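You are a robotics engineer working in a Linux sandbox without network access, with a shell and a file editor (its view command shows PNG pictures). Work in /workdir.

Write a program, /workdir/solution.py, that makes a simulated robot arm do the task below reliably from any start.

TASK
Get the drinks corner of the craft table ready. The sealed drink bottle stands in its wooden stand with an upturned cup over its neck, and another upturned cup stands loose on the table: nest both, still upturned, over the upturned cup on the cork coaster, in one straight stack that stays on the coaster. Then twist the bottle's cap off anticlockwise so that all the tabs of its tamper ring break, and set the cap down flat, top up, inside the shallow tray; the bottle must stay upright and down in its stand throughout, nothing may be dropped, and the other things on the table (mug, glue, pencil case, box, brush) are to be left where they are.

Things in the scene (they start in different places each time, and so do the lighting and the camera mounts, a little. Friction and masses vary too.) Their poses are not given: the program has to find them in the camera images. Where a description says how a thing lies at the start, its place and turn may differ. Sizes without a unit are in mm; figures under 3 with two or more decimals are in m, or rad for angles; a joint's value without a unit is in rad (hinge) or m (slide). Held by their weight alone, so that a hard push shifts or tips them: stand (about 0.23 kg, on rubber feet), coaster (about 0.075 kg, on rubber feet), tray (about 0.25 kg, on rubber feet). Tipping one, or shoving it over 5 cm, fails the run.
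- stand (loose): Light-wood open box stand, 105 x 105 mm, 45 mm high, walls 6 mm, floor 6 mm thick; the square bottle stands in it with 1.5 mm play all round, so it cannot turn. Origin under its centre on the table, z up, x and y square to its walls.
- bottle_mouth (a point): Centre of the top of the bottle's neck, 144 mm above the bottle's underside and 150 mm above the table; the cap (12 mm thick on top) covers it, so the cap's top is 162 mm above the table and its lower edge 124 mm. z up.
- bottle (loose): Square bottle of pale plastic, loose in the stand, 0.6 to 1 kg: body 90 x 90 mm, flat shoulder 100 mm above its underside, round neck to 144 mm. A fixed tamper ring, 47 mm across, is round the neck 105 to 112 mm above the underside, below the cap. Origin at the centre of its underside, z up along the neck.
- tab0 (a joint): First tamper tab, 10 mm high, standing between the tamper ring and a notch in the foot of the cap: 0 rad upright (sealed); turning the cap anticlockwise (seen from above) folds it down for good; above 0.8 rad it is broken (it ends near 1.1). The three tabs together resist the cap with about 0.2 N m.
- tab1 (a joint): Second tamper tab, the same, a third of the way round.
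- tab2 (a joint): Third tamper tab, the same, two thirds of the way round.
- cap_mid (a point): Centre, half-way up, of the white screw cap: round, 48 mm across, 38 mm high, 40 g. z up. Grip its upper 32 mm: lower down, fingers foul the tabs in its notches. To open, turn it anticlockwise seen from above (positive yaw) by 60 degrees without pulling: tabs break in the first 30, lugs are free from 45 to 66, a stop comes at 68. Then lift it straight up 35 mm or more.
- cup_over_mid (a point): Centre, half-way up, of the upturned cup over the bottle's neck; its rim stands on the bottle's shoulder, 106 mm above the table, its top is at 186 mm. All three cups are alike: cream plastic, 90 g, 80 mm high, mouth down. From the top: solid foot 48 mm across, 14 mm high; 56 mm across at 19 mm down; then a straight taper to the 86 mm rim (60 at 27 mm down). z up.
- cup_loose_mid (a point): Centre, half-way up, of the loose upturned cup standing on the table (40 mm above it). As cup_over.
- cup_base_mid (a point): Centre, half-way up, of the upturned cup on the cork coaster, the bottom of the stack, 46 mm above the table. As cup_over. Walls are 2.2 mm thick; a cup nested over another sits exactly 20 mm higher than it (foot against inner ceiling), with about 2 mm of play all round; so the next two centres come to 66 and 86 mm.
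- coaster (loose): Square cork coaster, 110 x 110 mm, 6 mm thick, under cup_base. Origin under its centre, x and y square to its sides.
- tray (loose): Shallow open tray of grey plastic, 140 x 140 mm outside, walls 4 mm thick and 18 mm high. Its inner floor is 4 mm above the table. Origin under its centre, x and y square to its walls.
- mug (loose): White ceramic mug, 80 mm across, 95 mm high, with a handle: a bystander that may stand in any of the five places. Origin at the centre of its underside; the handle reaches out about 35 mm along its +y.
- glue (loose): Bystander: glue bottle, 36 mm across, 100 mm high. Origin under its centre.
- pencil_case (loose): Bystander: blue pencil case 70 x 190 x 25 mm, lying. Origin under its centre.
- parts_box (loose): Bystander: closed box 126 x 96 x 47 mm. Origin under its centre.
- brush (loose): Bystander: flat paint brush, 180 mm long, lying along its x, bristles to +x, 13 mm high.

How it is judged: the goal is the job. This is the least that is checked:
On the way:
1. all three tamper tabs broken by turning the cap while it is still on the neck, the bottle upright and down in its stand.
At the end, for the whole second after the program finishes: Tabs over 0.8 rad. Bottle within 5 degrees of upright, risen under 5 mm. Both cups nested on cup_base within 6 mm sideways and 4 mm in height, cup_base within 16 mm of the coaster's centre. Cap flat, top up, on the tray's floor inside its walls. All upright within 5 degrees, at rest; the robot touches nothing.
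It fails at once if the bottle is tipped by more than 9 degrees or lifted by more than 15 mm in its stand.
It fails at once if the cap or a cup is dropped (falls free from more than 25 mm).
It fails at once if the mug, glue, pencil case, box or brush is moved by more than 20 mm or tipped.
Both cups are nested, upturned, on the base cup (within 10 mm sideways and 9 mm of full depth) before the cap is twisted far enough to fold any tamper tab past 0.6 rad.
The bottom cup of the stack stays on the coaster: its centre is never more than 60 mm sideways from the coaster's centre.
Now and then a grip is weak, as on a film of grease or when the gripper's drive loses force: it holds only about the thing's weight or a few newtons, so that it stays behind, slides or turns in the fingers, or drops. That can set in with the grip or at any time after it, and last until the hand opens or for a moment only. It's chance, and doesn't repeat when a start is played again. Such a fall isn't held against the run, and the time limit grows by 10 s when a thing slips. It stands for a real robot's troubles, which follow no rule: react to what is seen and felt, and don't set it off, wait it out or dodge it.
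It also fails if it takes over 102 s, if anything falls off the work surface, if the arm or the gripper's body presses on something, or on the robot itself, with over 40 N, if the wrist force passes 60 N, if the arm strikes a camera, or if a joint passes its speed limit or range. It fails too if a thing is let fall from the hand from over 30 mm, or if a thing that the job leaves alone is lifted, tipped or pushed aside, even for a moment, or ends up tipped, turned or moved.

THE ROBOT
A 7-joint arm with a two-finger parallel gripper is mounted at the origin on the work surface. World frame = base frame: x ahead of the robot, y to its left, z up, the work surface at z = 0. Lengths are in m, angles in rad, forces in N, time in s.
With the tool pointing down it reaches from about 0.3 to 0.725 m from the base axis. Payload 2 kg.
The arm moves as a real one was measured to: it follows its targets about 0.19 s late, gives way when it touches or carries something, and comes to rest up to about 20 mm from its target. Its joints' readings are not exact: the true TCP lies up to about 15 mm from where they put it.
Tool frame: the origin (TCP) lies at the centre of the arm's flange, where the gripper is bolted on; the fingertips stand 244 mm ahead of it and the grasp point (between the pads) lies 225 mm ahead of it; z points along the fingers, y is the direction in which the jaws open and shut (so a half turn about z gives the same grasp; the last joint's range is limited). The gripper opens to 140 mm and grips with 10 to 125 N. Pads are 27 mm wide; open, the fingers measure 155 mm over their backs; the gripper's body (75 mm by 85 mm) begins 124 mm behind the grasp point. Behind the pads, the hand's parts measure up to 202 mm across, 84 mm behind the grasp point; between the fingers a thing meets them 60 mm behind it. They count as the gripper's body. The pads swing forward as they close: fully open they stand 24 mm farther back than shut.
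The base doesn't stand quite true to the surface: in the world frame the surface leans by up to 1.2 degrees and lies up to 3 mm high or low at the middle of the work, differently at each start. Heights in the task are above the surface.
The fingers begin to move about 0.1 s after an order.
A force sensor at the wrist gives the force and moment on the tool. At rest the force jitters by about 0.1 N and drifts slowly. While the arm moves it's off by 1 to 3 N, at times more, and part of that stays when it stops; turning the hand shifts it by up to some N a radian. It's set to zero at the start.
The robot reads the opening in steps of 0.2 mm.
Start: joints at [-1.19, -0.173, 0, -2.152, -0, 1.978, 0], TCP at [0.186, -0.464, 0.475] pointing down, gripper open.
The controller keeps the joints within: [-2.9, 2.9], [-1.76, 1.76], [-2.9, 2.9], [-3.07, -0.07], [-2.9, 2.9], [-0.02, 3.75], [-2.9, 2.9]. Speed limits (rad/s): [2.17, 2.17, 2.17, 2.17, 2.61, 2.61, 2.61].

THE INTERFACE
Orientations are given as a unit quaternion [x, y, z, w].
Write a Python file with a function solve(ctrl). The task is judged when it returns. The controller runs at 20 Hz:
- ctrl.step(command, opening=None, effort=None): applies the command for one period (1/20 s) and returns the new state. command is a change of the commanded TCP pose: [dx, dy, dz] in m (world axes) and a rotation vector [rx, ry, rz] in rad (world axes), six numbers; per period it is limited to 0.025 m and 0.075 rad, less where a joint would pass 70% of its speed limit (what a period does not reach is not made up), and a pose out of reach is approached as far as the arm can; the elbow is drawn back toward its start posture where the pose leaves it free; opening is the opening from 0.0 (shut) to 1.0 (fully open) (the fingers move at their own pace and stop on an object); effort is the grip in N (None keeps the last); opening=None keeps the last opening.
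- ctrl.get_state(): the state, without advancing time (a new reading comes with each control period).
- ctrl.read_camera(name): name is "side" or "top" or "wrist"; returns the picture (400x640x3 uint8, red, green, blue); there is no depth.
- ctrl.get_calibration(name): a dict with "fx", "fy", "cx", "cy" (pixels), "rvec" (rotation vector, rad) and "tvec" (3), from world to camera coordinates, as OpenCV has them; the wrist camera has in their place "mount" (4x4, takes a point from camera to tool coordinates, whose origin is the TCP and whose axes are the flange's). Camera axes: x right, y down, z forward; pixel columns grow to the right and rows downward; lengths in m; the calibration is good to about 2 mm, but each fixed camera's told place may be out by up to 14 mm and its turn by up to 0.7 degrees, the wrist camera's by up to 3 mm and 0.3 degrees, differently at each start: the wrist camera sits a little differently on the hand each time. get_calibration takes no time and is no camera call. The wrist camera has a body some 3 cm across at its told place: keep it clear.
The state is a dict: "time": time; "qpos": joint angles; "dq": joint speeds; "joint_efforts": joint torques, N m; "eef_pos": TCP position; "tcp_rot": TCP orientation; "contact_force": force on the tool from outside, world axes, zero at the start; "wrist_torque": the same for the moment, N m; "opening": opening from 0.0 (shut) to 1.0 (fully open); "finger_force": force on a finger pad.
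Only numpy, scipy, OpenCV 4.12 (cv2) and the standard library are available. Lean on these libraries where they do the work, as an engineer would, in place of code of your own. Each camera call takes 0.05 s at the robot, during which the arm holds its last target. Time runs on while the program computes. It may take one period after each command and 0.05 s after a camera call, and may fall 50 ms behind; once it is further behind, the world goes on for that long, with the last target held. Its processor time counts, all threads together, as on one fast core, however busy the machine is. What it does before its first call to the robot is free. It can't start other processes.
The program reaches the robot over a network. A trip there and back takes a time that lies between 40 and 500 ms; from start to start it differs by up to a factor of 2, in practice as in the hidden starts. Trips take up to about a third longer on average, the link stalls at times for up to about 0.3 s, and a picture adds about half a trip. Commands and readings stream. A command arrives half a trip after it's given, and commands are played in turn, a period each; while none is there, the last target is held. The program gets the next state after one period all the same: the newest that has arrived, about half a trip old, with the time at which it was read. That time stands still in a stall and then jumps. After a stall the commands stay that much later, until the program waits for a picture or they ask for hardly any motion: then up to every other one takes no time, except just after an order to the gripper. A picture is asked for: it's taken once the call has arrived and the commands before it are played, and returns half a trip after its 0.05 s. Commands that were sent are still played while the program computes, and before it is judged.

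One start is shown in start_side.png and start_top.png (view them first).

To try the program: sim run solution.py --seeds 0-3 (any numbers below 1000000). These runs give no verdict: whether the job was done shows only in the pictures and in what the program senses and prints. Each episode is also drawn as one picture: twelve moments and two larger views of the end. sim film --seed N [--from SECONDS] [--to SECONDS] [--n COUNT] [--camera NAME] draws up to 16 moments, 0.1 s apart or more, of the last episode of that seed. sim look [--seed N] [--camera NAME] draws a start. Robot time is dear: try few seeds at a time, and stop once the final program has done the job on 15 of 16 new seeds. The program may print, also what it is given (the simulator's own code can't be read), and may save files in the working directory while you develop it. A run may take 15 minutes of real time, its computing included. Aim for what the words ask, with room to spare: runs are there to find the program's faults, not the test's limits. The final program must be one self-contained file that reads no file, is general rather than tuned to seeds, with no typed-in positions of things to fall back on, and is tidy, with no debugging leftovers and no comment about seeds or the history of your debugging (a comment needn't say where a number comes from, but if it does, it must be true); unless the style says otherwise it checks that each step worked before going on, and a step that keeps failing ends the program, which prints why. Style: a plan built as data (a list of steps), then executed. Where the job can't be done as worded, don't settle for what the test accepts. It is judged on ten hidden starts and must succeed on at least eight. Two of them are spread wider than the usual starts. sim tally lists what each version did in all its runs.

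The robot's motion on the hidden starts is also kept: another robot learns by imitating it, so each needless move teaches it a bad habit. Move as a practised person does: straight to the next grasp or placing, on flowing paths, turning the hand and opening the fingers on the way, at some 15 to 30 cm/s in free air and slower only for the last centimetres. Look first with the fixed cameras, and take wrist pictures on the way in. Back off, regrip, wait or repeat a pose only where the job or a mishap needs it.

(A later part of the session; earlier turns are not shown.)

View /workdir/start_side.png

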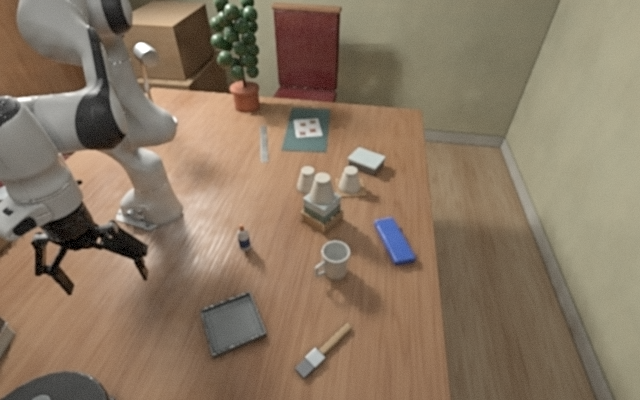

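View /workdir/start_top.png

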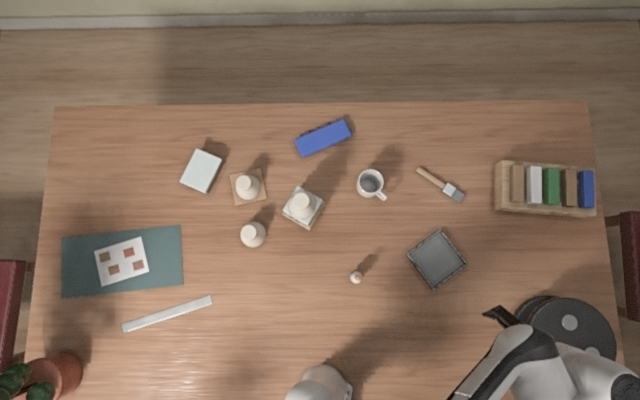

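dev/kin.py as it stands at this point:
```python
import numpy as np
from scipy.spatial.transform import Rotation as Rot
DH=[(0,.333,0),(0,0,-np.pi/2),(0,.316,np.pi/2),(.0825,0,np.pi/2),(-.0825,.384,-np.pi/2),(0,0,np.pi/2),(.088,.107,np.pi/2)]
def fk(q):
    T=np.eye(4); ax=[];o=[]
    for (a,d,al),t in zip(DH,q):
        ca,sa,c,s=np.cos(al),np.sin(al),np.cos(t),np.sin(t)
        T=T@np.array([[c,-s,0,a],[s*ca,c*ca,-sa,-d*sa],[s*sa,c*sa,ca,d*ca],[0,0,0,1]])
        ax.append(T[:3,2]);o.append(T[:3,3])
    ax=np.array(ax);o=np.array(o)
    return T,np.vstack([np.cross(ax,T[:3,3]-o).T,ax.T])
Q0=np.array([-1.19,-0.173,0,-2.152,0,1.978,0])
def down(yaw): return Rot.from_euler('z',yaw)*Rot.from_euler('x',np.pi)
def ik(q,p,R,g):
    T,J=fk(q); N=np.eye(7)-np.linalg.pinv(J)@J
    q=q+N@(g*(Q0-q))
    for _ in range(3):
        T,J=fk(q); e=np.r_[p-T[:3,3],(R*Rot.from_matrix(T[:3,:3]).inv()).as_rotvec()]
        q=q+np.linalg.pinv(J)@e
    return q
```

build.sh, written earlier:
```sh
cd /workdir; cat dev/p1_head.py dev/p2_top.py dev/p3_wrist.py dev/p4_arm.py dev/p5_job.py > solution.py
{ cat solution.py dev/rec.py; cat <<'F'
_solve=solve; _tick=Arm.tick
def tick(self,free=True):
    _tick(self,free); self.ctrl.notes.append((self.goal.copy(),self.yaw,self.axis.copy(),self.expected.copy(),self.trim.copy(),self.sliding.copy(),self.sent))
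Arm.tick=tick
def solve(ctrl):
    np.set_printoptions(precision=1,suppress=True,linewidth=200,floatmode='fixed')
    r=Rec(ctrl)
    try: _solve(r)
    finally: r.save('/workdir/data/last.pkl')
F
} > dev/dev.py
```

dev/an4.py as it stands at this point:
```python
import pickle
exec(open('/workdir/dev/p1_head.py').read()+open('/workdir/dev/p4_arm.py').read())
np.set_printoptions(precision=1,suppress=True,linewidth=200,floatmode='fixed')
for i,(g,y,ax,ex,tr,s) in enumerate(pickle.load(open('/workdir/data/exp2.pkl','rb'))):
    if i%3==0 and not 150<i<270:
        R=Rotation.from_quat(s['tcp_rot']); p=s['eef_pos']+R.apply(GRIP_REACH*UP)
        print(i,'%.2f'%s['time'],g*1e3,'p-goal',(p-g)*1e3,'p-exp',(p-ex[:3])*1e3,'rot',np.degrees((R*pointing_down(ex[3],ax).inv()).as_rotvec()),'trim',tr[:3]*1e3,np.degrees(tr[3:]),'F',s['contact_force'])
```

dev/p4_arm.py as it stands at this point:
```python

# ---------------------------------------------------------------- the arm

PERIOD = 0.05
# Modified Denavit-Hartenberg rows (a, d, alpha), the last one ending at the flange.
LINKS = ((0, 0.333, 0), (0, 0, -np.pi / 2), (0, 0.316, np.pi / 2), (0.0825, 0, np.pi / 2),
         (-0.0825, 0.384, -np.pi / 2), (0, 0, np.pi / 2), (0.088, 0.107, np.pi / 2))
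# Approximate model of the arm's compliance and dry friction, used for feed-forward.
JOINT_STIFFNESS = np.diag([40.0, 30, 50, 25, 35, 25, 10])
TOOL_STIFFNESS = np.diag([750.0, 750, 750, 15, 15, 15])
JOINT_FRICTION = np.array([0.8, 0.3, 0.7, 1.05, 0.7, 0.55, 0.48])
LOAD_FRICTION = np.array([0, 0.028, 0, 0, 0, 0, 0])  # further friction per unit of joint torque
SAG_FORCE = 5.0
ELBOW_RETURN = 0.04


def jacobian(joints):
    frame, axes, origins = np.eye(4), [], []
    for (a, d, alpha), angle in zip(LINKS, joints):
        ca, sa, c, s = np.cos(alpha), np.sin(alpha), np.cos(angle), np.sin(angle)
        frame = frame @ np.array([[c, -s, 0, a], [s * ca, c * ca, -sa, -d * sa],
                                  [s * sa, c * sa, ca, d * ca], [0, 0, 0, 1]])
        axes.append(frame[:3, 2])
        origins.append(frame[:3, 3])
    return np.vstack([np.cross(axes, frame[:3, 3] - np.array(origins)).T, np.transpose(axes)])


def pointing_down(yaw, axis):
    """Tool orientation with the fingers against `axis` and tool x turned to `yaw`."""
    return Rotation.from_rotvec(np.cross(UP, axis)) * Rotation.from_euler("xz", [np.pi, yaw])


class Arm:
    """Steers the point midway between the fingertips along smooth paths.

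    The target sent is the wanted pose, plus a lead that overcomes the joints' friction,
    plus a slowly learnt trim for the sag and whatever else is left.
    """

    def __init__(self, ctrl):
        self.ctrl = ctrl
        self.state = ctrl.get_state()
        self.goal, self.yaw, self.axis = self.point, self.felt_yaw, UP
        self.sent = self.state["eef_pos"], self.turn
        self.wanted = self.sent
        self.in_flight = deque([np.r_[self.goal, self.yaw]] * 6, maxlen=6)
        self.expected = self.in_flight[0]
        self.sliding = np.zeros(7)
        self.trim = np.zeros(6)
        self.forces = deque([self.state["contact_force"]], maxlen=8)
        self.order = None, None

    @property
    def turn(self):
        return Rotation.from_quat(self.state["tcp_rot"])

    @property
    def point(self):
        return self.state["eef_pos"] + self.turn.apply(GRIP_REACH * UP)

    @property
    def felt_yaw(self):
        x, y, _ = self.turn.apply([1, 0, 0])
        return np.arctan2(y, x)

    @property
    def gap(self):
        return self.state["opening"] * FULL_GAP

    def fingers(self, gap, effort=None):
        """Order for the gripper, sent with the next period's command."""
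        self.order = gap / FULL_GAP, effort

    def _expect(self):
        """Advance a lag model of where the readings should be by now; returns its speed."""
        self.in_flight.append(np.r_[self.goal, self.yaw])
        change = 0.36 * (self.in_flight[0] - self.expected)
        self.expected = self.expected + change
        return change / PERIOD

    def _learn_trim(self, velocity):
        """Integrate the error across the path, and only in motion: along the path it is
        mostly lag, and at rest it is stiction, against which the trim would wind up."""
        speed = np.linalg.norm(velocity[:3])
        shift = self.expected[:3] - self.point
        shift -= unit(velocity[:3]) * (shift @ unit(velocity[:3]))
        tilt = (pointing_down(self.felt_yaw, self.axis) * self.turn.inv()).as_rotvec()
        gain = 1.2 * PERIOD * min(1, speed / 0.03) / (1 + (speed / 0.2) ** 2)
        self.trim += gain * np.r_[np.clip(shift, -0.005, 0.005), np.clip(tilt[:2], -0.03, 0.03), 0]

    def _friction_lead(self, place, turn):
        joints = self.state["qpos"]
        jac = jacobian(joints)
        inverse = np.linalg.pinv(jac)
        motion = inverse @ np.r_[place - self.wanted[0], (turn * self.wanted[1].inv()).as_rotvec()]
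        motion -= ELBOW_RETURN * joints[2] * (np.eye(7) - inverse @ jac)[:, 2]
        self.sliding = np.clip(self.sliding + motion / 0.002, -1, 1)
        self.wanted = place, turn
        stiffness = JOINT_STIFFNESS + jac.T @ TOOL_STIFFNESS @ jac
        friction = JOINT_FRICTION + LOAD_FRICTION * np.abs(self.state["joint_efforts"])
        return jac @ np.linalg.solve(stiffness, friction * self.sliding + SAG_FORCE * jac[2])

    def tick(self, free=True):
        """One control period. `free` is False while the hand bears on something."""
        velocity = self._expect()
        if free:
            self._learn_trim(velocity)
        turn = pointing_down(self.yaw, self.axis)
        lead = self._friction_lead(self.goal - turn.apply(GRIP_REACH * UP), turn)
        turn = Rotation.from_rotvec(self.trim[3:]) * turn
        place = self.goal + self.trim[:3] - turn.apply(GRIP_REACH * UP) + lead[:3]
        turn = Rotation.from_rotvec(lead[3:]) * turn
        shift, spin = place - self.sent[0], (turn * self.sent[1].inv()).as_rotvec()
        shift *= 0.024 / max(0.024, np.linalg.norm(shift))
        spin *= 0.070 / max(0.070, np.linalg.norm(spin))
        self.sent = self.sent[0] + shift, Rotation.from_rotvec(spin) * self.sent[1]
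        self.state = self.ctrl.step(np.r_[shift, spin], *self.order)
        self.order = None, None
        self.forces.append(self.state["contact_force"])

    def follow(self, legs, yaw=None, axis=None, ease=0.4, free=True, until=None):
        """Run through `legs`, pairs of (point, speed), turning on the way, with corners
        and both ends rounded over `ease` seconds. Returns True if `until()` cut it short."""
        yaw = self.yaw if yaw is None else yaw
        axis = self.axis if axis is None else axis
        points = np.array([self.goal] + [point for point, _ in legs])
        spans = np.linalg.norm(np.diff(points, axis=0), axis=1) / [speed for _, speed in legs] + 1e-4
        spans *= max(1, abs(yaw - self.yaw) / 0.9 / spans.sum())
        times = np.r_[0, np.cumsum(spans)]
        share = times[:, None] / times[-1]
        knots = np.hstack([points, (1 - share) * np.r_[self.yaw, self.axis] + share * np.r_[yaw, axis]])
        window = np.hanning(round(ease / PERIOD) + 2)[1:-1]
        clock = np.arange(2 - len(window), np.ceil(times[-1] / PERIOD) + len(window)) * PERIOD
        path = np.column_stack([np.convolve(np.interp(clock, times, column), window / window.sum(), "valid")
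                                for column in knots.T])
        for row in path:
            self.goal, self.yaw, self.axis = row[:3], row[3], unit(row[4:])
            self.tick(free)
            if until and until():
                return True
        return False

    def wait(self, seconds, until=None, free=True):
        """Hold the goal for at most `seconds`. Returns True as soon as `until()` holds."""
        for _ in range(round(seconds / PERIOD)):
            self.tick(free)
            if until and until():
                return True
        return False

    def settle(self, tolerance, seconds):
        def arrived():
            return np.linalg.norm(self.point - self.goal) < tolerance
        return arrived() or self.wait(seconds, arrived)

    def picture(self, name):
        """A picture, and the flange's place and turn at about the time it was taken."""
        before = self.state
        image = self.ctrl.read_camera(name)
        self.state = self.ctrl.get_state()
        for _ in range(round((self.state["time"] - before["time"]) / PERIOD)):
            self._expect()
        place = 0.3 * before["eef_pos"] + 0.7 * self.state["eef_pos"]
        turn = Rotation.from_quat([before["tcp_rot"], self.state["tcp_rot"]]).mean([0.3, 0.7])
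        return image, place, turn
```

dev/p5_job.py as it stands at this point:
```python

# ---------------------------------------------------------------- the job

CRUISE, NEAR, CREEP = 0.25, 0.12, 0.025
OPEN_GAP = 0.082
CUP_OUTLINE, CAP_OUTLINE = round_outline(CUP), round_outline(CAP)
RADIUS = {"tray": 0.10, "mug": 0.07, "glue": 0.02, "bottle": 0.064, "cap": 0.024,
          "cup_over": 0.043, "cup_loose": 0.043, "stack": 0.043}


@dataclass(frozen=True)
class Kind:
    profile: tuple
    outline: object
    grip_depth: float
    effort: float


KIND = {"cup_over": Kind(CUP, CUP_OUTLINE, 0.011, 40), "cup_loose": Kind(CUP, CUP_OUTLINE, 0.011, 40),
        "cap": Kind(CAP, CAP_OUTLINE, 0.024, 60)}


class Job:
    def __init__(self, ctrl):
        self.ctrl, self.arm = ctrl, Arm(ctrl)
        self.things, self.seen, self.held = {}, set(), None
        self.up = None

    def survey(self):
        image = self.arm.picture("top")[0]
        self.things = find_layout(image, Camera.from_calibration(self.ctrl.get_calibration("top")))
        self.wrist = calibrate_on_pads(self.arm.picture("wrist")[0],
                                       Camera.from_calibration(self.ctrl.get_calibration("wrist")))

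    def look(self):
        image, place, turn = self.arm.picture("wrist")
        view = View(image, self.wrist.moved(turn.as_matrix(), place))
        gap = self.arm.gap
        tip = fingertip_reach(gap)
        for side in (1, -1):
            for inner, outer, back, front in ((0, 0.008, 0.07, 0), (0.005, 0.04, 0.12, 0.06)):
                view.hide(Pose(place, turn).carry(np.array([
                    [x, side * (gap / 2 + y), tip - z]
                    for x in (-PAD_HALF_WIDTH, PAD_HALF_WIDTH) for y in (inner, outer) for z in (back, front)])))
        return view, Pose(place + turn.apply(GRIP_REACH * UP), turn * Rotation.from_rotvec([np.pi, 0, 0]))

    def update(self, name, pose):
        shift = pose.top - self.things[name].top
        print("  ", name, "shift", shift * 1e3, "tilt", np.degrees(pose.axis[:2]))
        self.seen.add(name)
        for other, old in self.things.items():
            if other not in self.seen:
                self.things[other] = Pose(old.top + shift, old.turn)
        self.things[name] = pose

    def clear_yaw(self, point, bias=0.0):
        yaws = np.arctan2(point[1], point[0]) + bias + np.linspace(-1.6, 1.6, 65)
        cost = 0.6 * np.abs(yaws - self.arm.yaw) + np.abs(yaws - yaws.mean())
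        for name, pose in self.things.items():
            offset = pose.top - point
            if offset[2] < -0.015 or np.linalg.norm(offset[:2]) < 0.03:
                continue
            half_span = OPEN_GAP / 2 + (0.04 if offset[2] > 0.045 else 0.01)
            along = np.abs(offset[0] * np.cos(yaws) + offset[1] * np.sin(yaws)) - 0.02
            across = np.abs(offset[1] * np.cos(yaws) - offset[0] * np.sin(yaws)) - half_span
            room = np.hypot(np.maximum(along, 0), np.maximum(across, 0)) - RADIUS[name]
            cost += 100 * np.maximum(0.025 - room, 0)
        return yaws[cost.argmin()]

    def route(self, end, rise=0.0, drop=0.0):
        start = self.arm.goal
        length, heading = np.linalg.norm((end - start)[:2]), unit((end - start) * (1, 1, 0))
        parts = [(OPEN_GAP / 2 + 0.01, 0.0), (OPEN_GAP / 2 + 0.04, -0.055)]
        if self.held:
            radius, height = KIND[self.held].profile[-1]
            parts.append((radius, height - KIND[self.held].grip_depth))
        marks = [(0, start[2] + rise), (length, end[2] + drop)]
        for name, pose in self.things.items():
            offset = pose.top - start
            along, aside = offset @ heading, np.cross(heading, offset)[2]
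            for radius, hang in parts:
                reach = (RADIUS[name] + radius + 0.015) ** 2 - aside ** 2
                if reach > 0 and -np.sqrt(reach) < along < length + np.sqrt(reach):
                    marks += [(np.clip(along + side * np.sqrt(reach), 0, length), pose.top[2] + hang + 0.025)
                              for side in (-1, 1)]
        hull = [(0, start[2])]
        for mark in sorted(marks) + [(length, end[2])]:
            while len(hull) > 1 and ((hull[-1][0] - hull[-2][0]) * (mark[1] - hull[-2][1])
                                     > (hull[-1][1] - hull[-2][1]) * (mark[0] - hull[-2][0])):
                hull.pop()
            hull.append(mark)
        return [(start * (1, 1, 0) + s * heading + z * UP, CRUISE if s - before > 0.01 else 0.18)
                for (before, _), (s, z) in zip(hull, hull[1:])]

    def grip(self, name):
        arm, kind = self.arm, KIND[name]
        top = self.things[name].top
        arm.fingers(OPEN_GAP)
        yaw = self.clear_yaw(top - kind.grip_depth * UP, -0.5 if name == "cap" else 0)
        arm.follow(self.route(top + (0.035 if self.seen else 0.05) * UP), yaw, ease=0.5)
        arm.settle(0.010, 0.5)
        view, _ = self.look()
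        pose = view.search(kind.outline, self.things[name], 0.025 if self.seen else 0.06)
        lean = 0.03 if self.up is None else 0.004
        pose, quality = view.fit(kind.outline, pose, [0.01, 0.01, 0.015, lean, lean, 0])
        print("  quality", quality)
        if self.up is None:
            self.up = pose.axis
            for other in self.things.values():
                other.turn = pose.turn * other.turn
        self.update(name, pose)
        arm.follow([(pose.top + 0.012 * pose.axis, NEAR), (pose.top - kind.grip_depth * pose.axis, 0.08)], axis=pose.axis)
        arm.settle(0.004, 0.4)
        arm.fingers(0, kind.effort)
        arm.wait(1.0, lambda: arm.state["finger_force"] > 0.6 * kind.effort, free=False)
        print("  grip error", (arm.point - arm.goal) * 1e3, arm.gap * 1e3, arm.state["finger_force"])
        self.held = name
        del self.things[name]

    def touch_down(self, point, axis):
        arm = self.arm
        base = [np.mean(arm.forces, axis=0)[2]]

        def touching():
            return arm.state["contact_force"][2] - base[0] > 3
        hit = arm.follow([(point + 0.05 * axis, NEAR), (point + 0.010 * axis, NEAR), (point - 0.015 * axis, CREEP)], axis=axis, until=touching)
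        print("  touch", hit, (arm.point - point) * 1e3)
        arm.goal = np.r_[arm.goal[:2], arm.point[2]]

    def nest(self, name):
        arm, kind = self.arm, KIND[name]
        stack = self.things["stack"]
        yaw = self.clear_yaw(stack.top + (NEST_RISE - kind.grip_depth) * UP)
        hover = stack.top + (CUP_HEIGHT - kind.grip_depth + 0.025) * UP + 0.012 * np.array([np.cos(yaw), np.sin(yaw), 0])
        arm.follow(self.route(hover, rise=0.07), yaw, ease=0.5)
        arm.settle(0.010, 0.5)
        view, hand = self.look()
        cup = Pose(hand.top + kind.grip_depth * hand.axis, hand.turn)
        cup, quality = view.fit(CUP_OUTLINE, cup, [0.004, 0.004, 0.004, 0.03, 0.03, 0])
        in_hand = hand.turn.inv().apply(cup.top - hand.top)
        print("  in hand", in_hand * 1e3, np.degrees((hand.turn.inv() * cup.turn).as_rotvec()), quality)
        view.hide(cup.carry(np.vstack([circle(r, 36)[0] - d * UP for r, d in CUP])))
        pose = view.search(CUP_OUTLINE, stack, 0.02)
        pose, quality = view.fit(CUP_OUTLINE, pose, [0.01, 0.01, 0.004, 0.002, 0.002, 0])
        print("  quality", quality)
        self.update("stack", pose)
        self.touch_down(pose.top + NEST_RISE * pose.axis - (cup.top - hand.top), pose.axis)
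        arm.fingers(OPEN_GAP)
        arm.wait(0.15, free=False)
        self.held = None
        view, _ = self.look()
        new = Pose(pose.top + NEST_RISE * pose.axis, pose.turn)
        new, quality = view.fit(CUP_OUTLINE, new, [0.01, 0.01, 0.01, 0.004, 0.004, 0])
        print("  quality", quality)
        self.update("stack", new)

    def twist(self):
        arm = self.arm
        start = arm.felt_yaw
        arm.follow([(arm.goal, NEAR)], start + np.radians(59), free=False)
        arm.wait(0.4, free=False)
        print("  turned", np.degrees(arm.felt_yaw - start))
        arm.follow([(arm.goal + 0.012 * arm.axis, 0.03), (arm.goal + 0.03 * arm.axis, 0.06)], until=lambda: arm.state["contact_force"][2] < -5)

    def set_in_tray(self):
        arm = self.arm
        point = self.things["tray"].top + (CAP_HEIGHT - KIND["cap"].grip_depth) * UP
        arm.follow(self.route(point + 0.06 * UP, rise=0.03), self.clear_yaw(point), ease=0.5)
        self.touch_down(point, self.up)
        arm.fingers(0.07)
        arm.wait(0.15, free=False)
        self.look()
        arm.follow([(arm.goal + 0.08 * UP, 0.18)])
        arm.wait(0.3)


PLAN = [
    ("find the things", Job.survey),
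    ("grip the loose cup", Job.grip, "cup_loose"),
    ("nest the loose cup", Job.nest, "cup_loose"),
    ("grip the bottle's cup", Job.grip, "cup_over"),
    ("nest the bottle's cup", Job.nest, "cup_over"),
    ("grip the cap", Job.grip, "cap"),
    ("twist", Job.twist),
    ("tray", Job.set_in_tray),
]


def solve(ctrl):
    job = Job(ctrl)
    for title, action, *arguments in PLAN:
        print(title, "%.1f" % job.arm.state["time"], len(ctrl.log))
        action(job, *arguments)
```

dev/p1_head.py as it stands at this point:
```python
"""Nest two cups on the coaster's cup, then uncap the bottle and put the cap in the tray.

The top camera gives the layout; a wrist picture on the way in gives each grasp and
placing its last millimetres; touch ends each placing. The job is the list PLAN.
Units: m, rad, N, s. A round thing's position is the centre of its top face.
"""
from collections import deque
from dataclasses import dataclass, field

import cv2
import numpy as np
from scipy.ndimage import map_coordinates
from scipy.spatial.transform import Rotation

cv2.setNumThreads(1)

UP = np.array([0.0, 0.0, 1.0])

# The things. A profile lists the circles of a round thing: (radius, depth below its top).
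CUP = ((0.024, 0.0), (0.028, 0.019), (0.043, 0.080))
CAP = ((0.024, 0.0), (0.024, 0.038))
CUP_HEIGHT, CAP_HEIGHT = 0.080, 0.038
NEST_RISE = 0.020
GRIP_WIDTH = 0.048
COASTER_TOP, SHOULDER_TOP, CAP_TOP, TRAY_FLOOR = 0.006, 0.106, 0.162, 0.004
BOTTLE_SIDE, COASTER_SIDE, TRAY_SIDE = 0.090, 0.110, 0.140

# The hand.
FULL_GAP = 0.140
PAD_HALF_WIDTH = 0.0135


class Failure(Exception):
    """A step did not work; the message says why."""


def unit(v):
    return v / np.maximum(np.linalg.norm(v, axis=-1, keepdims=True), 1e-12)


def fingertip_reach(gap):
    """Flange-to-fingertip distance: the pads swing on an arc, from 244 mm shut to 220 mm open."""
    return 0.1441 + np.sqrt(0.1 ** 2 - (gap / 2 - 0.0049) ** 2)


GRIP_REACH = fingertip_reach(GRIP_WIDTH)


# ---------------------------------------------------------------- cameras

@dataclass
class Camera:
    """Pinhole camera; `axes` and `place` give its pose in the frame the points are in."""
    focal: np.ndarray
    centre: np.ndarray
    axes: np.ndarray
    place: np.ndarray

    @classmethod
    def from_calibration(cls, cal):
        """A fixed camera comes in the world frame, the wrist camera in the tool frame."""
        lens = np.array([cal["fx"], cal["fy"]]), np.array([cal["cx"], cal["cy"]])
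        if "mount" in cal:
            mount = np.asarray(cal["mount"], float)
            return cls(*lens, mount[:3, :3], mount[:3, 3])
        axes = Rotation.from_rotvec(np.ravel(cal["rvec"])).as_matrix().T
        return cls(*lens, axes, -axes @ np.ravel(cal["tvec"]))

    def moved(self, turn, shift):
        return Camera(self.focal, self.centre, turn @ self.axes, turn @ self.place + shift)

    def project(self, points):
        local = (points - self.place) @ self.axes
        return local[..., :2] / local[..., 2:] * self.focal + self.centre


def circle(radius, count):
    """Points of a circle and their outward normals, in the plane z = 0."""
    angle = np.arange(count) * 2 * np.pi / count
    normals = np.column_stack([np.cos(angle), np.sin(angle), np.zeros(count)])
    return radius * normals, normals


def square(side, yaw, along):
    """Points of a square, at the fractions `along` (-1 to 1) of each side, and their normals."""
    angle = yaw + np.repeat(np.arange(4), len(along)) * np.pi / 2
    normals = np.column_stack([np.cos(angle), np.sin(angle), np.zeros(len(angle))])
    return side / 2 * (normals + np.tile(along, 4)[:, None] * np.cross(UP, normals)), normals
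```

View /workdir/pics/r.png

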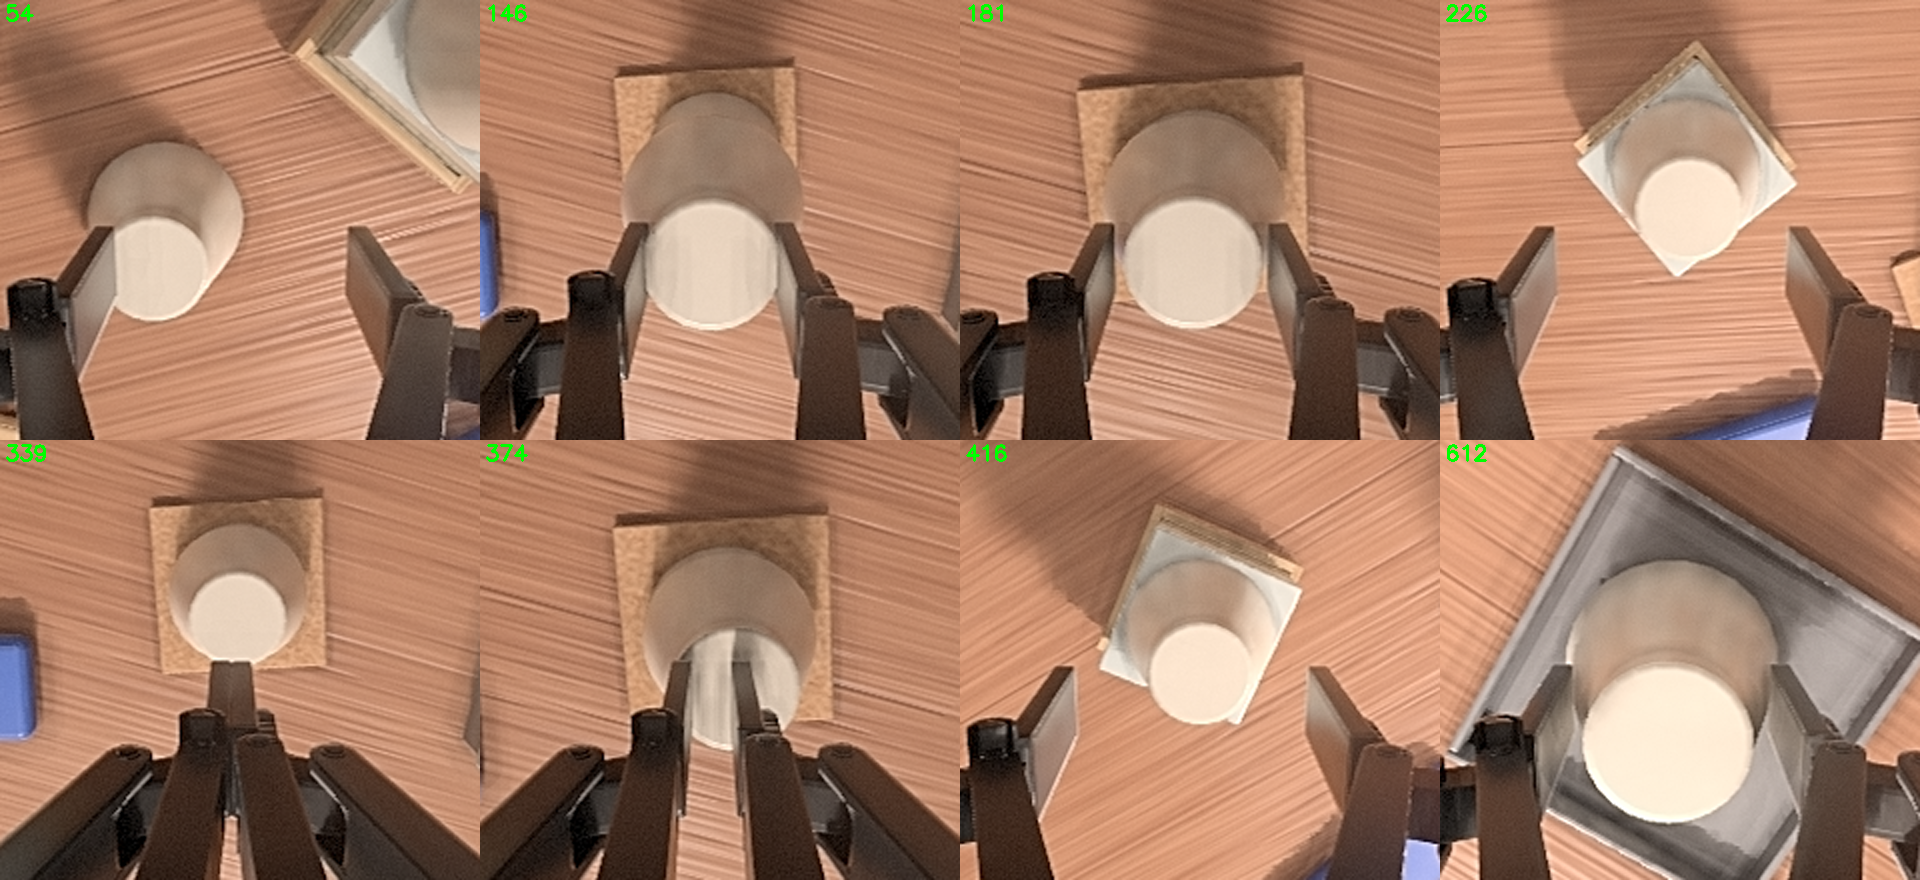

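```bash
cd /workdir; cat > dev/fit2.py <<'E'
import pickle,sys;sys.path.insert(0,'dev')
from kin import *
from scipy.optimize import least_squares
np.set_printoptions(precision=2,suppress=True,linewidth=200,floatmode='fixed')
def frames(q):
    T=np.eye(4); ax=[];o=[]
    for (a,d,al),t in zip(DH,q):
        ca,sa,c,s=np.cos(al),np.sin(al),np.cos(t),np.sin(t)
        T=T@np.array([[c,-s,0,a],[s*ca,c*ca,-sa,-d*sa],[s*sa,c*sa,ca,d*ca],[0,0,0,1]])
        ax.append(T[:3,2]);o.append(T[:3,3])
    return np.array(ax),np.array(o)
def mass(q):
    ax,o=frames(q); M=np.diag([.1,.1,.1,.1,.05,.05,.03])
    for m,p,n in ((3.2,o[2],3),(3.6,.7*o[3]+.3*o[4],4),(2.9,o[4],5),(2.2,o[6]+.03*ax[6],7)):
        Jp=np.cross(ax,p-o).T; Jp[:,n:]=0; M=M+m*Jp.T@Jp
    return M
def load(seed,lim=9999):
    d=pickle.load(open(f'data/r{seed}.pkl','rb')); log=d['log'][:lim]
    q=Q0.copy(); T=fk(q)[0]; p=T[:3,3]; R=Rot.from_matrix(T[:3,:3]); QC=[]
    for c,*_ in log:
        p=p+c[:3]; R=Rot.from_rotvec(c[3:])*R
        J=fk(q)[1]; N=np.eye(7)-np.linalg.pinv(J)@J
        q=ik(q-0.04*q[2]*N[:,2],p,R,0); QC.append(q)
    S=[l[3] for l in log]; t=np.array([s['time'] for s in S]); tc=t.copy()
    cuts=sorted({0,len(log)}|{p[0] for p in d['pics'] if p[0]<len(log)})
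    for a,b in zip(cuts,cuts[1:]):
        i=np.arange(a,b); tc[a:b]=np.median(t[a:b]-.05*i)+.05*i
    return np.array(QC),tc,t,np.array([s['qpos'] for s in S]),np.array([s['dq'] for s in S]),np.array([s['joint_efforts'] for s in S]),np.array([s['contact_force'] for s in S])
if __name__=='__main__':
  for seed in sys.argv[1:]:
    QC,tc,t,Q,V,TAU,F=load(seed)
    A=np.zeros_like(V); A[1:-1]=(V[2:]-V[:-2])/np.maximum(t[2:]-t[:-2],.02)[:,None]
    Kq=np.diag([40,30,50,25,35,25,10.]);Kx=np.diag([750,750,750,15,15,15.])
    Js=[fk(q)[1] for q in Q]; Ms=[mass(q) for q in Q]
    for d in (.1,.15,.2,.25,.3):
        qc=np.column_stack([np.interp(t,tc+d,c) for c in QC.T]); X=[];Y=[]
        for i in range(len(t)):
            if np.linalg.norm(F[i])>5: continue
            J=Js[i]; K=Kq+J.T@Kx@J; y=K@(qc[i]-Q[i])
            for j in range(7):
                if abs(V[i,j])>.012:
                    e=np.eye(7)[j]; w=1/np.sqrt(K[j,j])
                    X.append(w*np.r_[e*np.sign(V[i,j]),e*V[i,j],(J[:3].T@J[:3]@V[i])[j],(J[3:].T@J[3:]@V[i])[j],J[2,j],(Ms[i]@A[i])[j],(j==1)*np.sign(V[i,j])*abs(TAU[i,j])/10]); Y.append(w*y[j])
        X=np.array(X);Y=np.array(Y); w=np.ones(len(Y))
        for _ in range(5):
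            c=np.linalg.lstsq(X*w[:,None],Y*w,rcond=None)[0]; r=Y-X@c; w=1/np.sqrt(1+(r/.05)**2)
        print(d,'f',c[:7],'Dq',c[7:14],'Dx,Dr,sag,M,load',c[14:],'mad %.4f'%np.median(abs(r)))
E
python3 dev/fit2.py 1
```

```text
0.1 f [1.17 1.38 0.97 1.66 0.41 0.27 0.47] Dq [14.23 10.46 17.51  8.55 10.50  6.25  3.23] Dx,Dr,sag,M,load [174.72   3.98   4.73   4.47   0.06] mad 0.0514
0.15 f [1.28 1.48 1.12 1.51 0.43 0.28 0.49] Dq [ 9.81  8.94 10.28  8.21  9.01  5.30  2.73] Dx,Dr,sag,M,load [143.43   3.25   4.60   3.49   0.09] mad 0.0402
0.2 f [1.33 1.52 1.25 1.44 0.46 0.32 0.49] Dq [5.58 7.14 3.64 7.42 7.73 4.16 2.24] Dx,Dr,sag,M,load [111.73   2.51   4.40   2.44   0.13] mad 0.0328
0.25 f [1.37 1.46 1.26 1.29 0.46 0.36 0.50] Dq [ 2.13  5.75 -0.82  6.66  6.59  2.98  1.75] Dx,Dr,sag,M,load [78.17  1.76  4.21  1.42  0.13] mad 0.0299
0.3 f [1.45 1.41 1.24 1.14 0.44 0.39 0.49] Dq [-0.99  4.44 -4.37  5.88  5.17  1.71  1.28] Dx,Dr,sag,M,load [43.23  1.00  3.98  0.72  0.12] mad 0.0325
```

```bash
cd /workdir; cat > dev/armsim.py <<'E'
import sys;sys.path.insert(0,'/workdir/dev')
from fit2 import *
from collections import deque
class Sim:
    def __init__(s,delay=5,fs=1.,sag=4.6,ms=1.25):
        s.q=Q0.copy(); s.v=np.zeros(7); s.qc=Q0.copy(); T=fk(Q0)[0]; s.p=T[:3,3]; s.R=Rot.from_matrix(T[:3,:3]); s.buf=deque([Q0.copy()]*delay); s.t=0; s.fs=fs; s.sag=sag; s.ms=ms; s.prev=Q0.copy()
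    def get_state(s):
        T=fk(s.q)[0]; return dict(time=s.t,qpos=s.q.copy(),dq=s.v.copy(),eef_pos=T[:3,3],tcp_rot=Rot.from_matrix(T[:3,:3]).as_quat(),contact_force=np.zeros(3),wrist_torque=np.zeros(3),opening=.58,finger_force=0,joint_efforts=np.array([0,-75*np.hypot(*T[:2,3])+8,0,25,1,2.5,0]))
    def adv(s):
        s.buf.append(s.qc); tgt=s.buf.popleft(); J=fk(s.q)[1]; M=mass(s.q)*s.ms; h=.01
        K=np.diag([40,30,50,25,35,25,10.])+J.T@np.diag([750,750,750,15,15,15.])@J
        D=np.diag([3,5.5,3,6,5.5,2.6,1.6])+J.T@np.diag([65,65,65,1.6,1.6,1.6])@J
        f=s.fs*np.array([1.15,1.0+.017*abs(s.get_state()['joint_efforts'][1]),1.0,1.2,.6,.48,.5]); A=M+h*D+h*h*K
        for k in range(5):
            b=M@s.v+h*(K@(s.prev+(tgt-s.prev)*(k+1)/5-s.q)-s.sag*J[2]); v=s.v.copy()
            for _ in range(12):
                for j in range(7):
                    r=b[j]-A[j]@v+A[j,j]*v[j]; v[j]=np.sign(r)*max(abs(r)-h*f[j],0)/A[j,j]
            s.v=v; s.q=s.q+h*v
        s.prev=tgt; s.t+=.05
    def step(s,c,o=None,e=None):
        s.p=s.p+c[:3]; s.R=Rot.from_rotvec(c[3:])*s.R; J=fk(s.qc)[1]; N=np.eye(7)-np.linalg.pinv(J)@J
        s.qc=ik(s.qc-.04*s.qc[2]*N[:,2],s.p,s.R,0); s.adv(); return s.get_state()
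    def read_camera(s,n):
        for _ in range(6): s.adv()
if __name__=='__main__':
    np.set_printoptions(precision=1)
    d=pickle.load(open('data/r1.pkl','rb')); s=Sim(); P=[p[0] for p in d['pics']]
    for i,(c,_,_,st) in enumerate(d['log'][:272]):
        if i in P: s.read_camera(0)
        o=s.step(c)
        tip=lambda x:x['eef_pos']+Rot.from_quat(x['tcp_rot']).apply([0,0,.242])
        if i%8==0: print(i,(tip(o)-tip(st))*1e3,(o['qpos']-st['qpos'])*1e3)
E
python3 dev/armsim.py
```

```text
0 [-0.5  1.2 -0.8] [ 0.0 -1.4 -0.0 -3.1 -0.0 -0.4  0.0]
8 [-0.7  2.3 -0.8] [-1.2 -1.9  1.7 -2.9  0.0 -3.9  0.0]
16 [ 1.2  5.7 -1.0] [-1.9 -3.8 11.2 -4.2 -1.3 -8.3 -0.0]
24 [-1.7  3.0 -0.5] [-5.7 -4.7  8.1 -4.5 -0.3 -5.4  0.8]
32 [ 0.8  1.5 -1.3] [-2.8 -0.7  6.5 -4.2  0.4  4.7  1.2]
40 [ 4.4  2.7 -2.2] [ 4.7  7.2  3.0  1.6 -0.2  8.6  1.4]
48 [ 6.4  4.0 -2.9] [12.9 12.8 -3.7  8.0 -0.2  9.2  0.4]
56 [ 1.3 -0.4 -0.3] [-5.9  1.9  6.0  0.3 -1.8  4.2  1.1]
64 [ 0.0 -0.4 -0.4] [-4.1 -0.8  3.4 -2.9 -0.7  3.9  1.1]
72 [ 0.0 -0.3 -1.0] [-4.5  1.2  5.6 -1.5 -5.6  2.8  3.9]
80 [-1.0  0.3 -0.7] [-9.2  0.5 11.1 -1.5 -8.1 -1.1  6.6]
88 [-1.7  0.2 -1.2] [-16.6   1.4  17.8  -1.4  -8.7  -2.9   6.6]
96 [-2.2  0.0  0.8] [-19.4  -1.7  20.0  -0.4  -7.6  -7.7   5.1]
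104 [-1.7  0.9  9.8] [-20.1 -16.3  23.9   0.4  -8.1 -16.4   5.6]
112 [-1.8  3.5  7.0] [-13.5 -11.9  21.1   0.2  -5.7 -12.2   3.9]
120 [-3.2  1.3  2.5] [-10.0  -8.6  13.6  -5.8  -3.8  -5.4   2.9]
128 [ 0.6  3.1 -1.0] [ -3.5   0.5  13.3  -2.9 -10.0   3.9   4.2]
136 [1.5 0.1 1.8] [-7.1 -3.8 11.5 -3.7 -9.4  6.2  3.5]
144 [3.0 0.8 0.5] [ -4.3   1.5  10.7   0.9 -13.3   7.5   5.7]
152 [1.8 0.9 1.9] [-10.7  -3.3  18.3  -4.4 -13.9   7.5   5.8]
160 [-2.9 -0.2  5.9] [-21.5  -2.3  31.1   9.9 -14.0 -21.9   6.2]
168 [-1.8 -0.2  2.5] [-22.5  -3.0  29.9  -0.4 -15.3  -8.4   7.2]
176 [-0.9 -1.2  1.4] [-24.6  -1.6  31.2  -1.0 -18.7  -5.1   8.4]
184 [-3.6  0.1  1.1] [-26.8  -9.0  34.5 -13.5 -16.2  -0.7   8.9]
192 [-3.6 -0.1  0.3] [-23.7  -6.4  31.9 -10.3 -18.0  -2.8  10.7]
200 [-4.8 -0.3  1.8] [-25.5  -4.6  34.6  -1.2 -17.6 -15.6   9.6]
208 [-7.9 -0.3 -0.3] [-26.0  -3.0  32.5  -0.1 -10.8 -23.8   8.8]
216 [-10.0  -0.8   0.2] [-26.0  -8.7  27.3  -5.9  -3.5 -24.5   5.4]
224 [-11.4  -2.4   0.5] [-28.5 -14.7  24.6 -12.7  -2.7 -21.2   2.8]
232 [-2.8 -0.7 -0.1] [-24.0  -2.8  23.8  -2.3  -2.7  -5.9   4.1]
240 [-3.8 -0.4 -0.2] [-24.0  -1.1  24.3   0.4  -2.8 -11.7   2.8]
248 [-1.8 -0.2 -0.9] [-21.5  -1.2  22.2  -3.0  -2.8  -1.7   3.1]
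256 [-1.8 -0.5 -0.9] [-15.8  -1.2  16.1  -3.0  -3.0  -1.7   3.1]
264 [-1.8 -1.0 -0.9] [-14.2  -1.2  14.8  -3.0  -5.3  -1.7   3.7]
```

```bash
cd /workdir; python3 - <<'E'
s=open('/workdir/dev/p4_arm.py').read()
s=s.replace("SAG_FORCE = 5.0\n","SAG_FORCE = 4.6\n")
s=s.replace("JOINT_FRICTION = np.array([0.8, 0.3, 0.7, 1.05, 0.7, 0.55, 0.48])","JOINT_DAMPING = np.diag([3.0, 5.5, 3, 6, 5.5, 2.6, 1.6])\nTOOL_DAMPING = np.diag([65.0, 65, 65, 1.6, 1.6, 1.6])\nJOINT_FRICTION = np.array([1.0, 0.8, 0.9, 1.1, 0.6, 0.48, 0.48])").replace("0.028, 0","0.017, 0")
s=s.replace("ELBOW_RETURN = 0.04\n","ELBOW_RETURN = 0.04\nEVEN_LAG = 0.1\nGAIN=1.2\nSL=0.002\nALPHA=.36\n")
s=s.replace("gain = 1.2 *","gain = GAIN *").replace("motion / 0.002","motion / SL").replace("0.36 * (self.in","ALPHA * (self.in")
s=s.replace("""        return jac @ np.linalg.solve(stiffness, friction * self.sliding + SAG_FORCE * jac[2])""","""        drag = (JOINT_DAMPING + jac.T @ TOOL_DAMPING @ jac - EVEN_LAG * stiffness) @ np.clip(motion / PERIOD, -1.5, 1.5)
        return jac @ np.linalg.solve(stiffness, friction * self.sliding + drag + SAG_FORCE * jac[2])""")
open('/workdir/dev/p4_arm.py','w').write(s)
E
cat > dev/tune.py <<'E'
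from armsim import *
exec(open('/workdir/dev/p1_head.py').read()+open('/workdir/dev/p4_arm.py').read())
from multiprocessing import Pool
def ep(arg):
    seed,par=arg; globals().update(dict(EASE=.4,SLOW=.08,MID=.012,W=0)); globals().update(par)
    r=np.random.default_rng(seed); s=Sim(r.integers(4,7),r.uniform(.85,1.2),r.uniform(3.6,5.6),r.uniform(1,1.5)); a=Arm(s); out=[]
    for k in range(4):
        while 1:
            P=np.array([r.uniform(.35,.68),r.uniform(-.38,.38),r.choice([.08,.18])])
            if np.hypot(*P[:2])<.72 and np.linalg.norm((P-a.goal)[:2])>.13: break
        g0=a.goal.copy(); dev=[0]
        def u():
            if a.point[2]<g0[2]+.04 and np.linalg.norm((a.goal-g0)[:2])<.1: dev.append(np.linalg.norm((a.point-p0)[:2]))
        p0=a.point; z=max(g0[2]+.08,P[2]+.06)
        a.follow([(np.r_[g0[:2],z],.18),(P+.035*UP,.25)],np.arctan2(P[1],P[0])+r.uniform(-.5,.5),ease=.5,until=u)
        a.settle(.01,.5); a.picture(0); P=P+np.r_[r.normal(0,.016 if k==0 else .005,2),0]; t0=s.t
        a.follow([(P+MID*UP,.12),(P-.011*UP,SLOW)],ease=EASE); a.settle(.004,.4); a.wait(.3,free=False); e=a.point-a.goal
        tilt=np.linalg.norm(a.turn.apply(UP)[:2])
        out.append([np.linalg.norm(e[:2])*1e3,e[2]*1e3,np.degrees(tilt),max(dev)*1e3*(k>0),s.t-t0])
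    return out
if __name__=='__main__':
  with Pool(4) as pool:
    base=dict(EVEN_LAG=.1,GAIN=1.2,SL=.002,ALPHA=.36,JOINT_FRICTION=JOINT_FRICTION)
    for ch in eval(sys.argv[1]):
        o=np.array(pool.map(ep,[(i,{**base,**ch}) for i in range(12)])).reshape(-1,5)
        print(ch,'xy mean %.1f max %.1f | z mean %.1f sd %.1f | tilt %.2f | liftdev %.1f max %.1f | T %.2f'%(o[:,0].mean(),o[:,0].max(),o[:,1].mean(),o[:,1].std(),o[:,2].mean(),o[:,3].mean(),o[:,3].max(),o[:,4].mean()))
E
export OMP_NUM_THREADS=1 OPENBLAS_NUM_THREADS=1; cd dev; time python3 tune.py "[{},dict(GAIN=0),dict(GAIN=.5),dict(GAIN=2),dict(EVEN_LAG=.06),dict(EVEN_LAG=.14),dict(SL=.001),dict(SL=.004),dict(JOINT_FRICTION=JOINT_FRICTION*.75),dict(EASE=.6),dict(SLOW=.05)]"
```

```text
{} xy mean 0.9 max 2.8 | z mean -1.7 sd 0.7 | tilt 0.30 | liftdev 1.2 max 3.7 | T 1.34
{'GAIN': 0} xy mean 0.7 max 3.1 | z mean -1.0 sd 0.9 | tilt 0.16 | liftdev 1.2 max 2.8 | T 1.36
{'GAIN': 0.5} xy mean 0.8 max 3.1 | z mean -1.5 sd 0.7 | tilt 0.25 | liftdev 1.2 max 3.1 | T 1.34
{'GAIN': 2} xy mean 1.1 max 2.9 | z mean -1.8 sd 0.7 | tilt 0.30 | liftdev 1.2 max 3.9 | T 1.35
{'EVEN_LAG': 0.06} xy mean 0.9 max 2.5 | z mean -2.6 sd 0.8 | tilt 0.28 | liftdev 1.2 max 2.8 | T 1.29
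{'EVEN_LAG': 0.14} xy mean 1.0 max 3.2 | z mean -1.2 sd 0.7 | tilt 0.32 | liftdev 1.3 max 4.5 | T 1.39
{'SL': 0.001} xy mean 0.8 max 2.4 | z mean -1.6 sd 0.7 | tilt 0.28 | liftdev 1.2 max 3.2 | T 1.34
{'SL': 0.004} xy mean 1.0 max 3.4 | z mean -1.8 sd 0.7 | tilt 0.33 | liftdev 1.2 max 3.8 | T 1.34
{'JOINT_FRICTION': array([0.75, 0.60, 0.68, 0.83, 0.45, 0.36, 0.36])} xy mean 1.0 max 2.4 | z mean -1.1 sd 0.7 | tilt 0.37 | liftdev 1.9 max 5.3 | T 1.35
{'EASE': 0.6} xy mean 0.9 max 3.0 | z mean -1.4 sd 0.6 | tilt 0.28 | liftdev 1.2 max 4.2 | T 1.46
{'SLOW': 0.05} xy mean 0.8 max 2.7 | z mean -1.1 sd 0.6 | tilt 0.24 | liftdev 1.3 max 4.0 | T 1.46

real	0m34.275s
user	2m4.929s
sys	0m0.122s
```

```bash
cd /workdir; python3 - <<'E'
s=open('/workdir/dev/p4_arm.py').read()
s=s.replace("\nGAIN=1.2\nSL=0.002\nALPHA=.36\n","\n").replace("gain = GAIN *","gain = 0.5 *").replace("motion / SL","motion / 0.0015").replace("ALPHA * (self.in","0.4 * (self.in")
open('/workdir/dev/p4_arm.py','w').write(s)
s=open('/workdir/dev/p5_job.py').read()
a=s.index("    def update(self"); b=s.index("    def clear_yaw")
s=s[:a]+'''    def update(self, name, pose):
        """Note where a thing was seen, and correct the surveyed places of the others by it."""
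        print("  ", name, "shift", (pose.top - self.things[name].top) * 1e3, "tilt", np.degrees(pose.axis[:2]))
        if name in self.surveyed:
            self.fixes.append((pose.top, pose.top - self.surveyed.pop(name)))
            places, shifts = np.array(self.fixes).transpose(1, 0, 2)
            for other, top in self.surveyed.items():
                weights = 1 / (np.sum((places - top)[:, :2] ** 2, axis=1) + 0.03 ** 2)
                self.things[other] = Pose(top + weights @ shifts / weights.sum(), self.things[other].turn)
        self.things[name] = pose

'''+s[b:]
s=s.replace("self.things, self.seen, self.held = {}, set(), None","self.things, self.surveyed, self.fixes, self.held = {}, {}, [], None").replace("self.seen","self.fixes")
s=s.replace("        self.wrist = calib","        self.surveyed = {name: pose.top for name, pose in self.things.items()}\n        self.wrist = calib")
a=s.index("        hull = [(0, start"); b=s.index("    def grip(")
s=s[:a]+'''        # The path is the upper convex hull of the marks: a string pulled taut over them.
        marks = np.array(marks)
        floor = [(0, -1), (length + 1e-4, -1)]
        corners = np.vstack([marks, floor])
        corners = corners[ConvexHull(corners).vertices]
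        corners = sorted((s, z) for s, z in corners if z > -1)
        points = [start] + [start * (1, 1, 0) + s * heading + z * UP for s, z in corners] + [end]
        return [(b, CRUISE if np.linalg.norm((b - a)[:2]) > 0.01 else 0.18) for a, b in zip(points, points[1:])]

'''+s[b:]
s=s.replace("floor = [(0, -1), (length + 1e-4, -1)]","floor = [(-1e-4, -1), (length + 1e-4, -1)]")
s=s.replace("CUP_OUTLINE, 0.011, 40","CUP_OUTLINE, 0.008, 40")
s=s.replace("        self.held = name\n","        if not 0.04 < arm.gap < 0.05:\n            raise Failure('missed')\n        self.held = name\n")
s=s.replace('''        print("  in hand"''','''        if arm.gap < 0.04:
            raise Failure('lost')
        print("  in hand"''')
open('/workdir/dev/p5_job.py','w').write(s)
s=open('/workdir/dev/p1_head.py').read()
s=s.replace("from scipy.ndimage import map_coordinates\n","from scipy.spatial import ConvexHull\n")
open('/workdir/dev/p1_head.py','w').write(s)
s=open('/workdir/dev/build.sh').read()
s=s.replace("r.save('/workdir/data/last.pkl')","key='%.5f'%r.cal['top']['tvec'][1]; r.save('/workdir/data/new_%s.pkl'%key); print('KEY',key)")
open('/workdir/dev/build.sh','w').write(s)
E
cat > dev/run.sh <<'E'
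cd /workdir; bash dev/build.sh
sim run ${2:-dev/dev.py} --seeds $1 > data/out.txt
awk '/^seed [0-9]+:/{s=$2; sub(":","",s)} /KEY/{system("mv data/new_" $2 ".pkl data/r" s ".pkl")}' data/out.txt
grep -v KEY data/out.txt; cat data/out.txt >> data/all.txt
E
time bash dev/run.sh 1-2
```

```text
seed 1: stopped at 8.57 s: the program stopped with an error, or used up its computing time (8.57 s, 0.17 s of it while the program computed)
  peaks (forces smoothed over 0.04 s; joint_speed as a share of its limit): {'wrist_N': 4.22, 'joint_speed': 0.22}
  printed:
    Traceback (most recent call last):
      File "/workdir/dev/dev.py", line 727, in solve
        try: _solve(r)
             ~~~~~~^^^
      File "/workdir/dev/dev.py", line 709, in solve
        action(job, *arguments)
        ~~~~~~^^^^^^^^^^^^^^^^^
      File "/workdir/dev/dev.py", line 656, in nest
        raise Failure('lost')
    program.Failure: lost
    find the things 0.0 0
    grip the loose cup 0.6 0
      quality 0.9888888888888889
       cup_loose shift [ 11.5 -38.2   7.6] tilt [0.3 1.7]
      grip error [ 2.7  1.3 -0.0] 44.916000000000004 39.5846251398325
    nest the loose cup 5.3 87
seed 2: stopped at 17.57 s: the program stopped with an error, or used up its computing time (17.57 s, 0.18 s of it while the program computed)
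  peaks (forces smoothed over 0.04 s; joint_speed as a share of its limit): {'wrist_N': 4.38, 'joint_speed': 0.3}
  printed:
    Traceback (most recent call last):
      File "/workdir/dev/dev.py", line 727, in solve
        try: _solve(r)
             ~~~~~~^^^
      File "/workdir/dev/dev.py", line 709, in solve
        action(job, *arguments)
        ~~~~~~^^^^^^^^^^^^^^^^^
      File "/workdir/dev/dev.py", line 656, in nest
        raise Failure('lost')
    program.Failure: lost
    find the things 0.0 0
    grip the loose cup 0.6 0
      quality 0.9401709401709402
       cup_loose shift [ -2.8 -13.0   5.5] tilt [-1.3  0.1]
      grip error [ 0.4  1.6 -0.5] 45.372 40.41263365186751
    nest the loose cup 6.3 109
      in hand [-1.1 -0.0 11.2] [ 0.4 -0.3 -0.0] 0.8902439024390244
      quality 0.9215686274509803
       stack shift [-9.8  2.6 -3.5] tilt [-1.4  0.1]
      touch True [ 0.3 -0.4 -0.0]
      quality 0.8378378378378378
       stack shift [ 1.0 -0.5 19.1] tilt [-1.2  0.3]
    grip the bottle's cup 12.1 215
      quality 0.6964285714285714
       cup_over shift [ 1.5 -4.1  1.0] tilt [-1.3  0.1]
      grip error [1.1 0.7 1.0] 45.144000000000005 39.58641830831766
    nest the bottle's cup 15.3 275
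seed 1 drawn, picture: /workdir/pics/film_25_1.png
seed 2 drawn, picture: /workdir/pics/film_25_2.png
2 run

real	0m30.004s
user	0m0.031s
sys	0m0.033s
```

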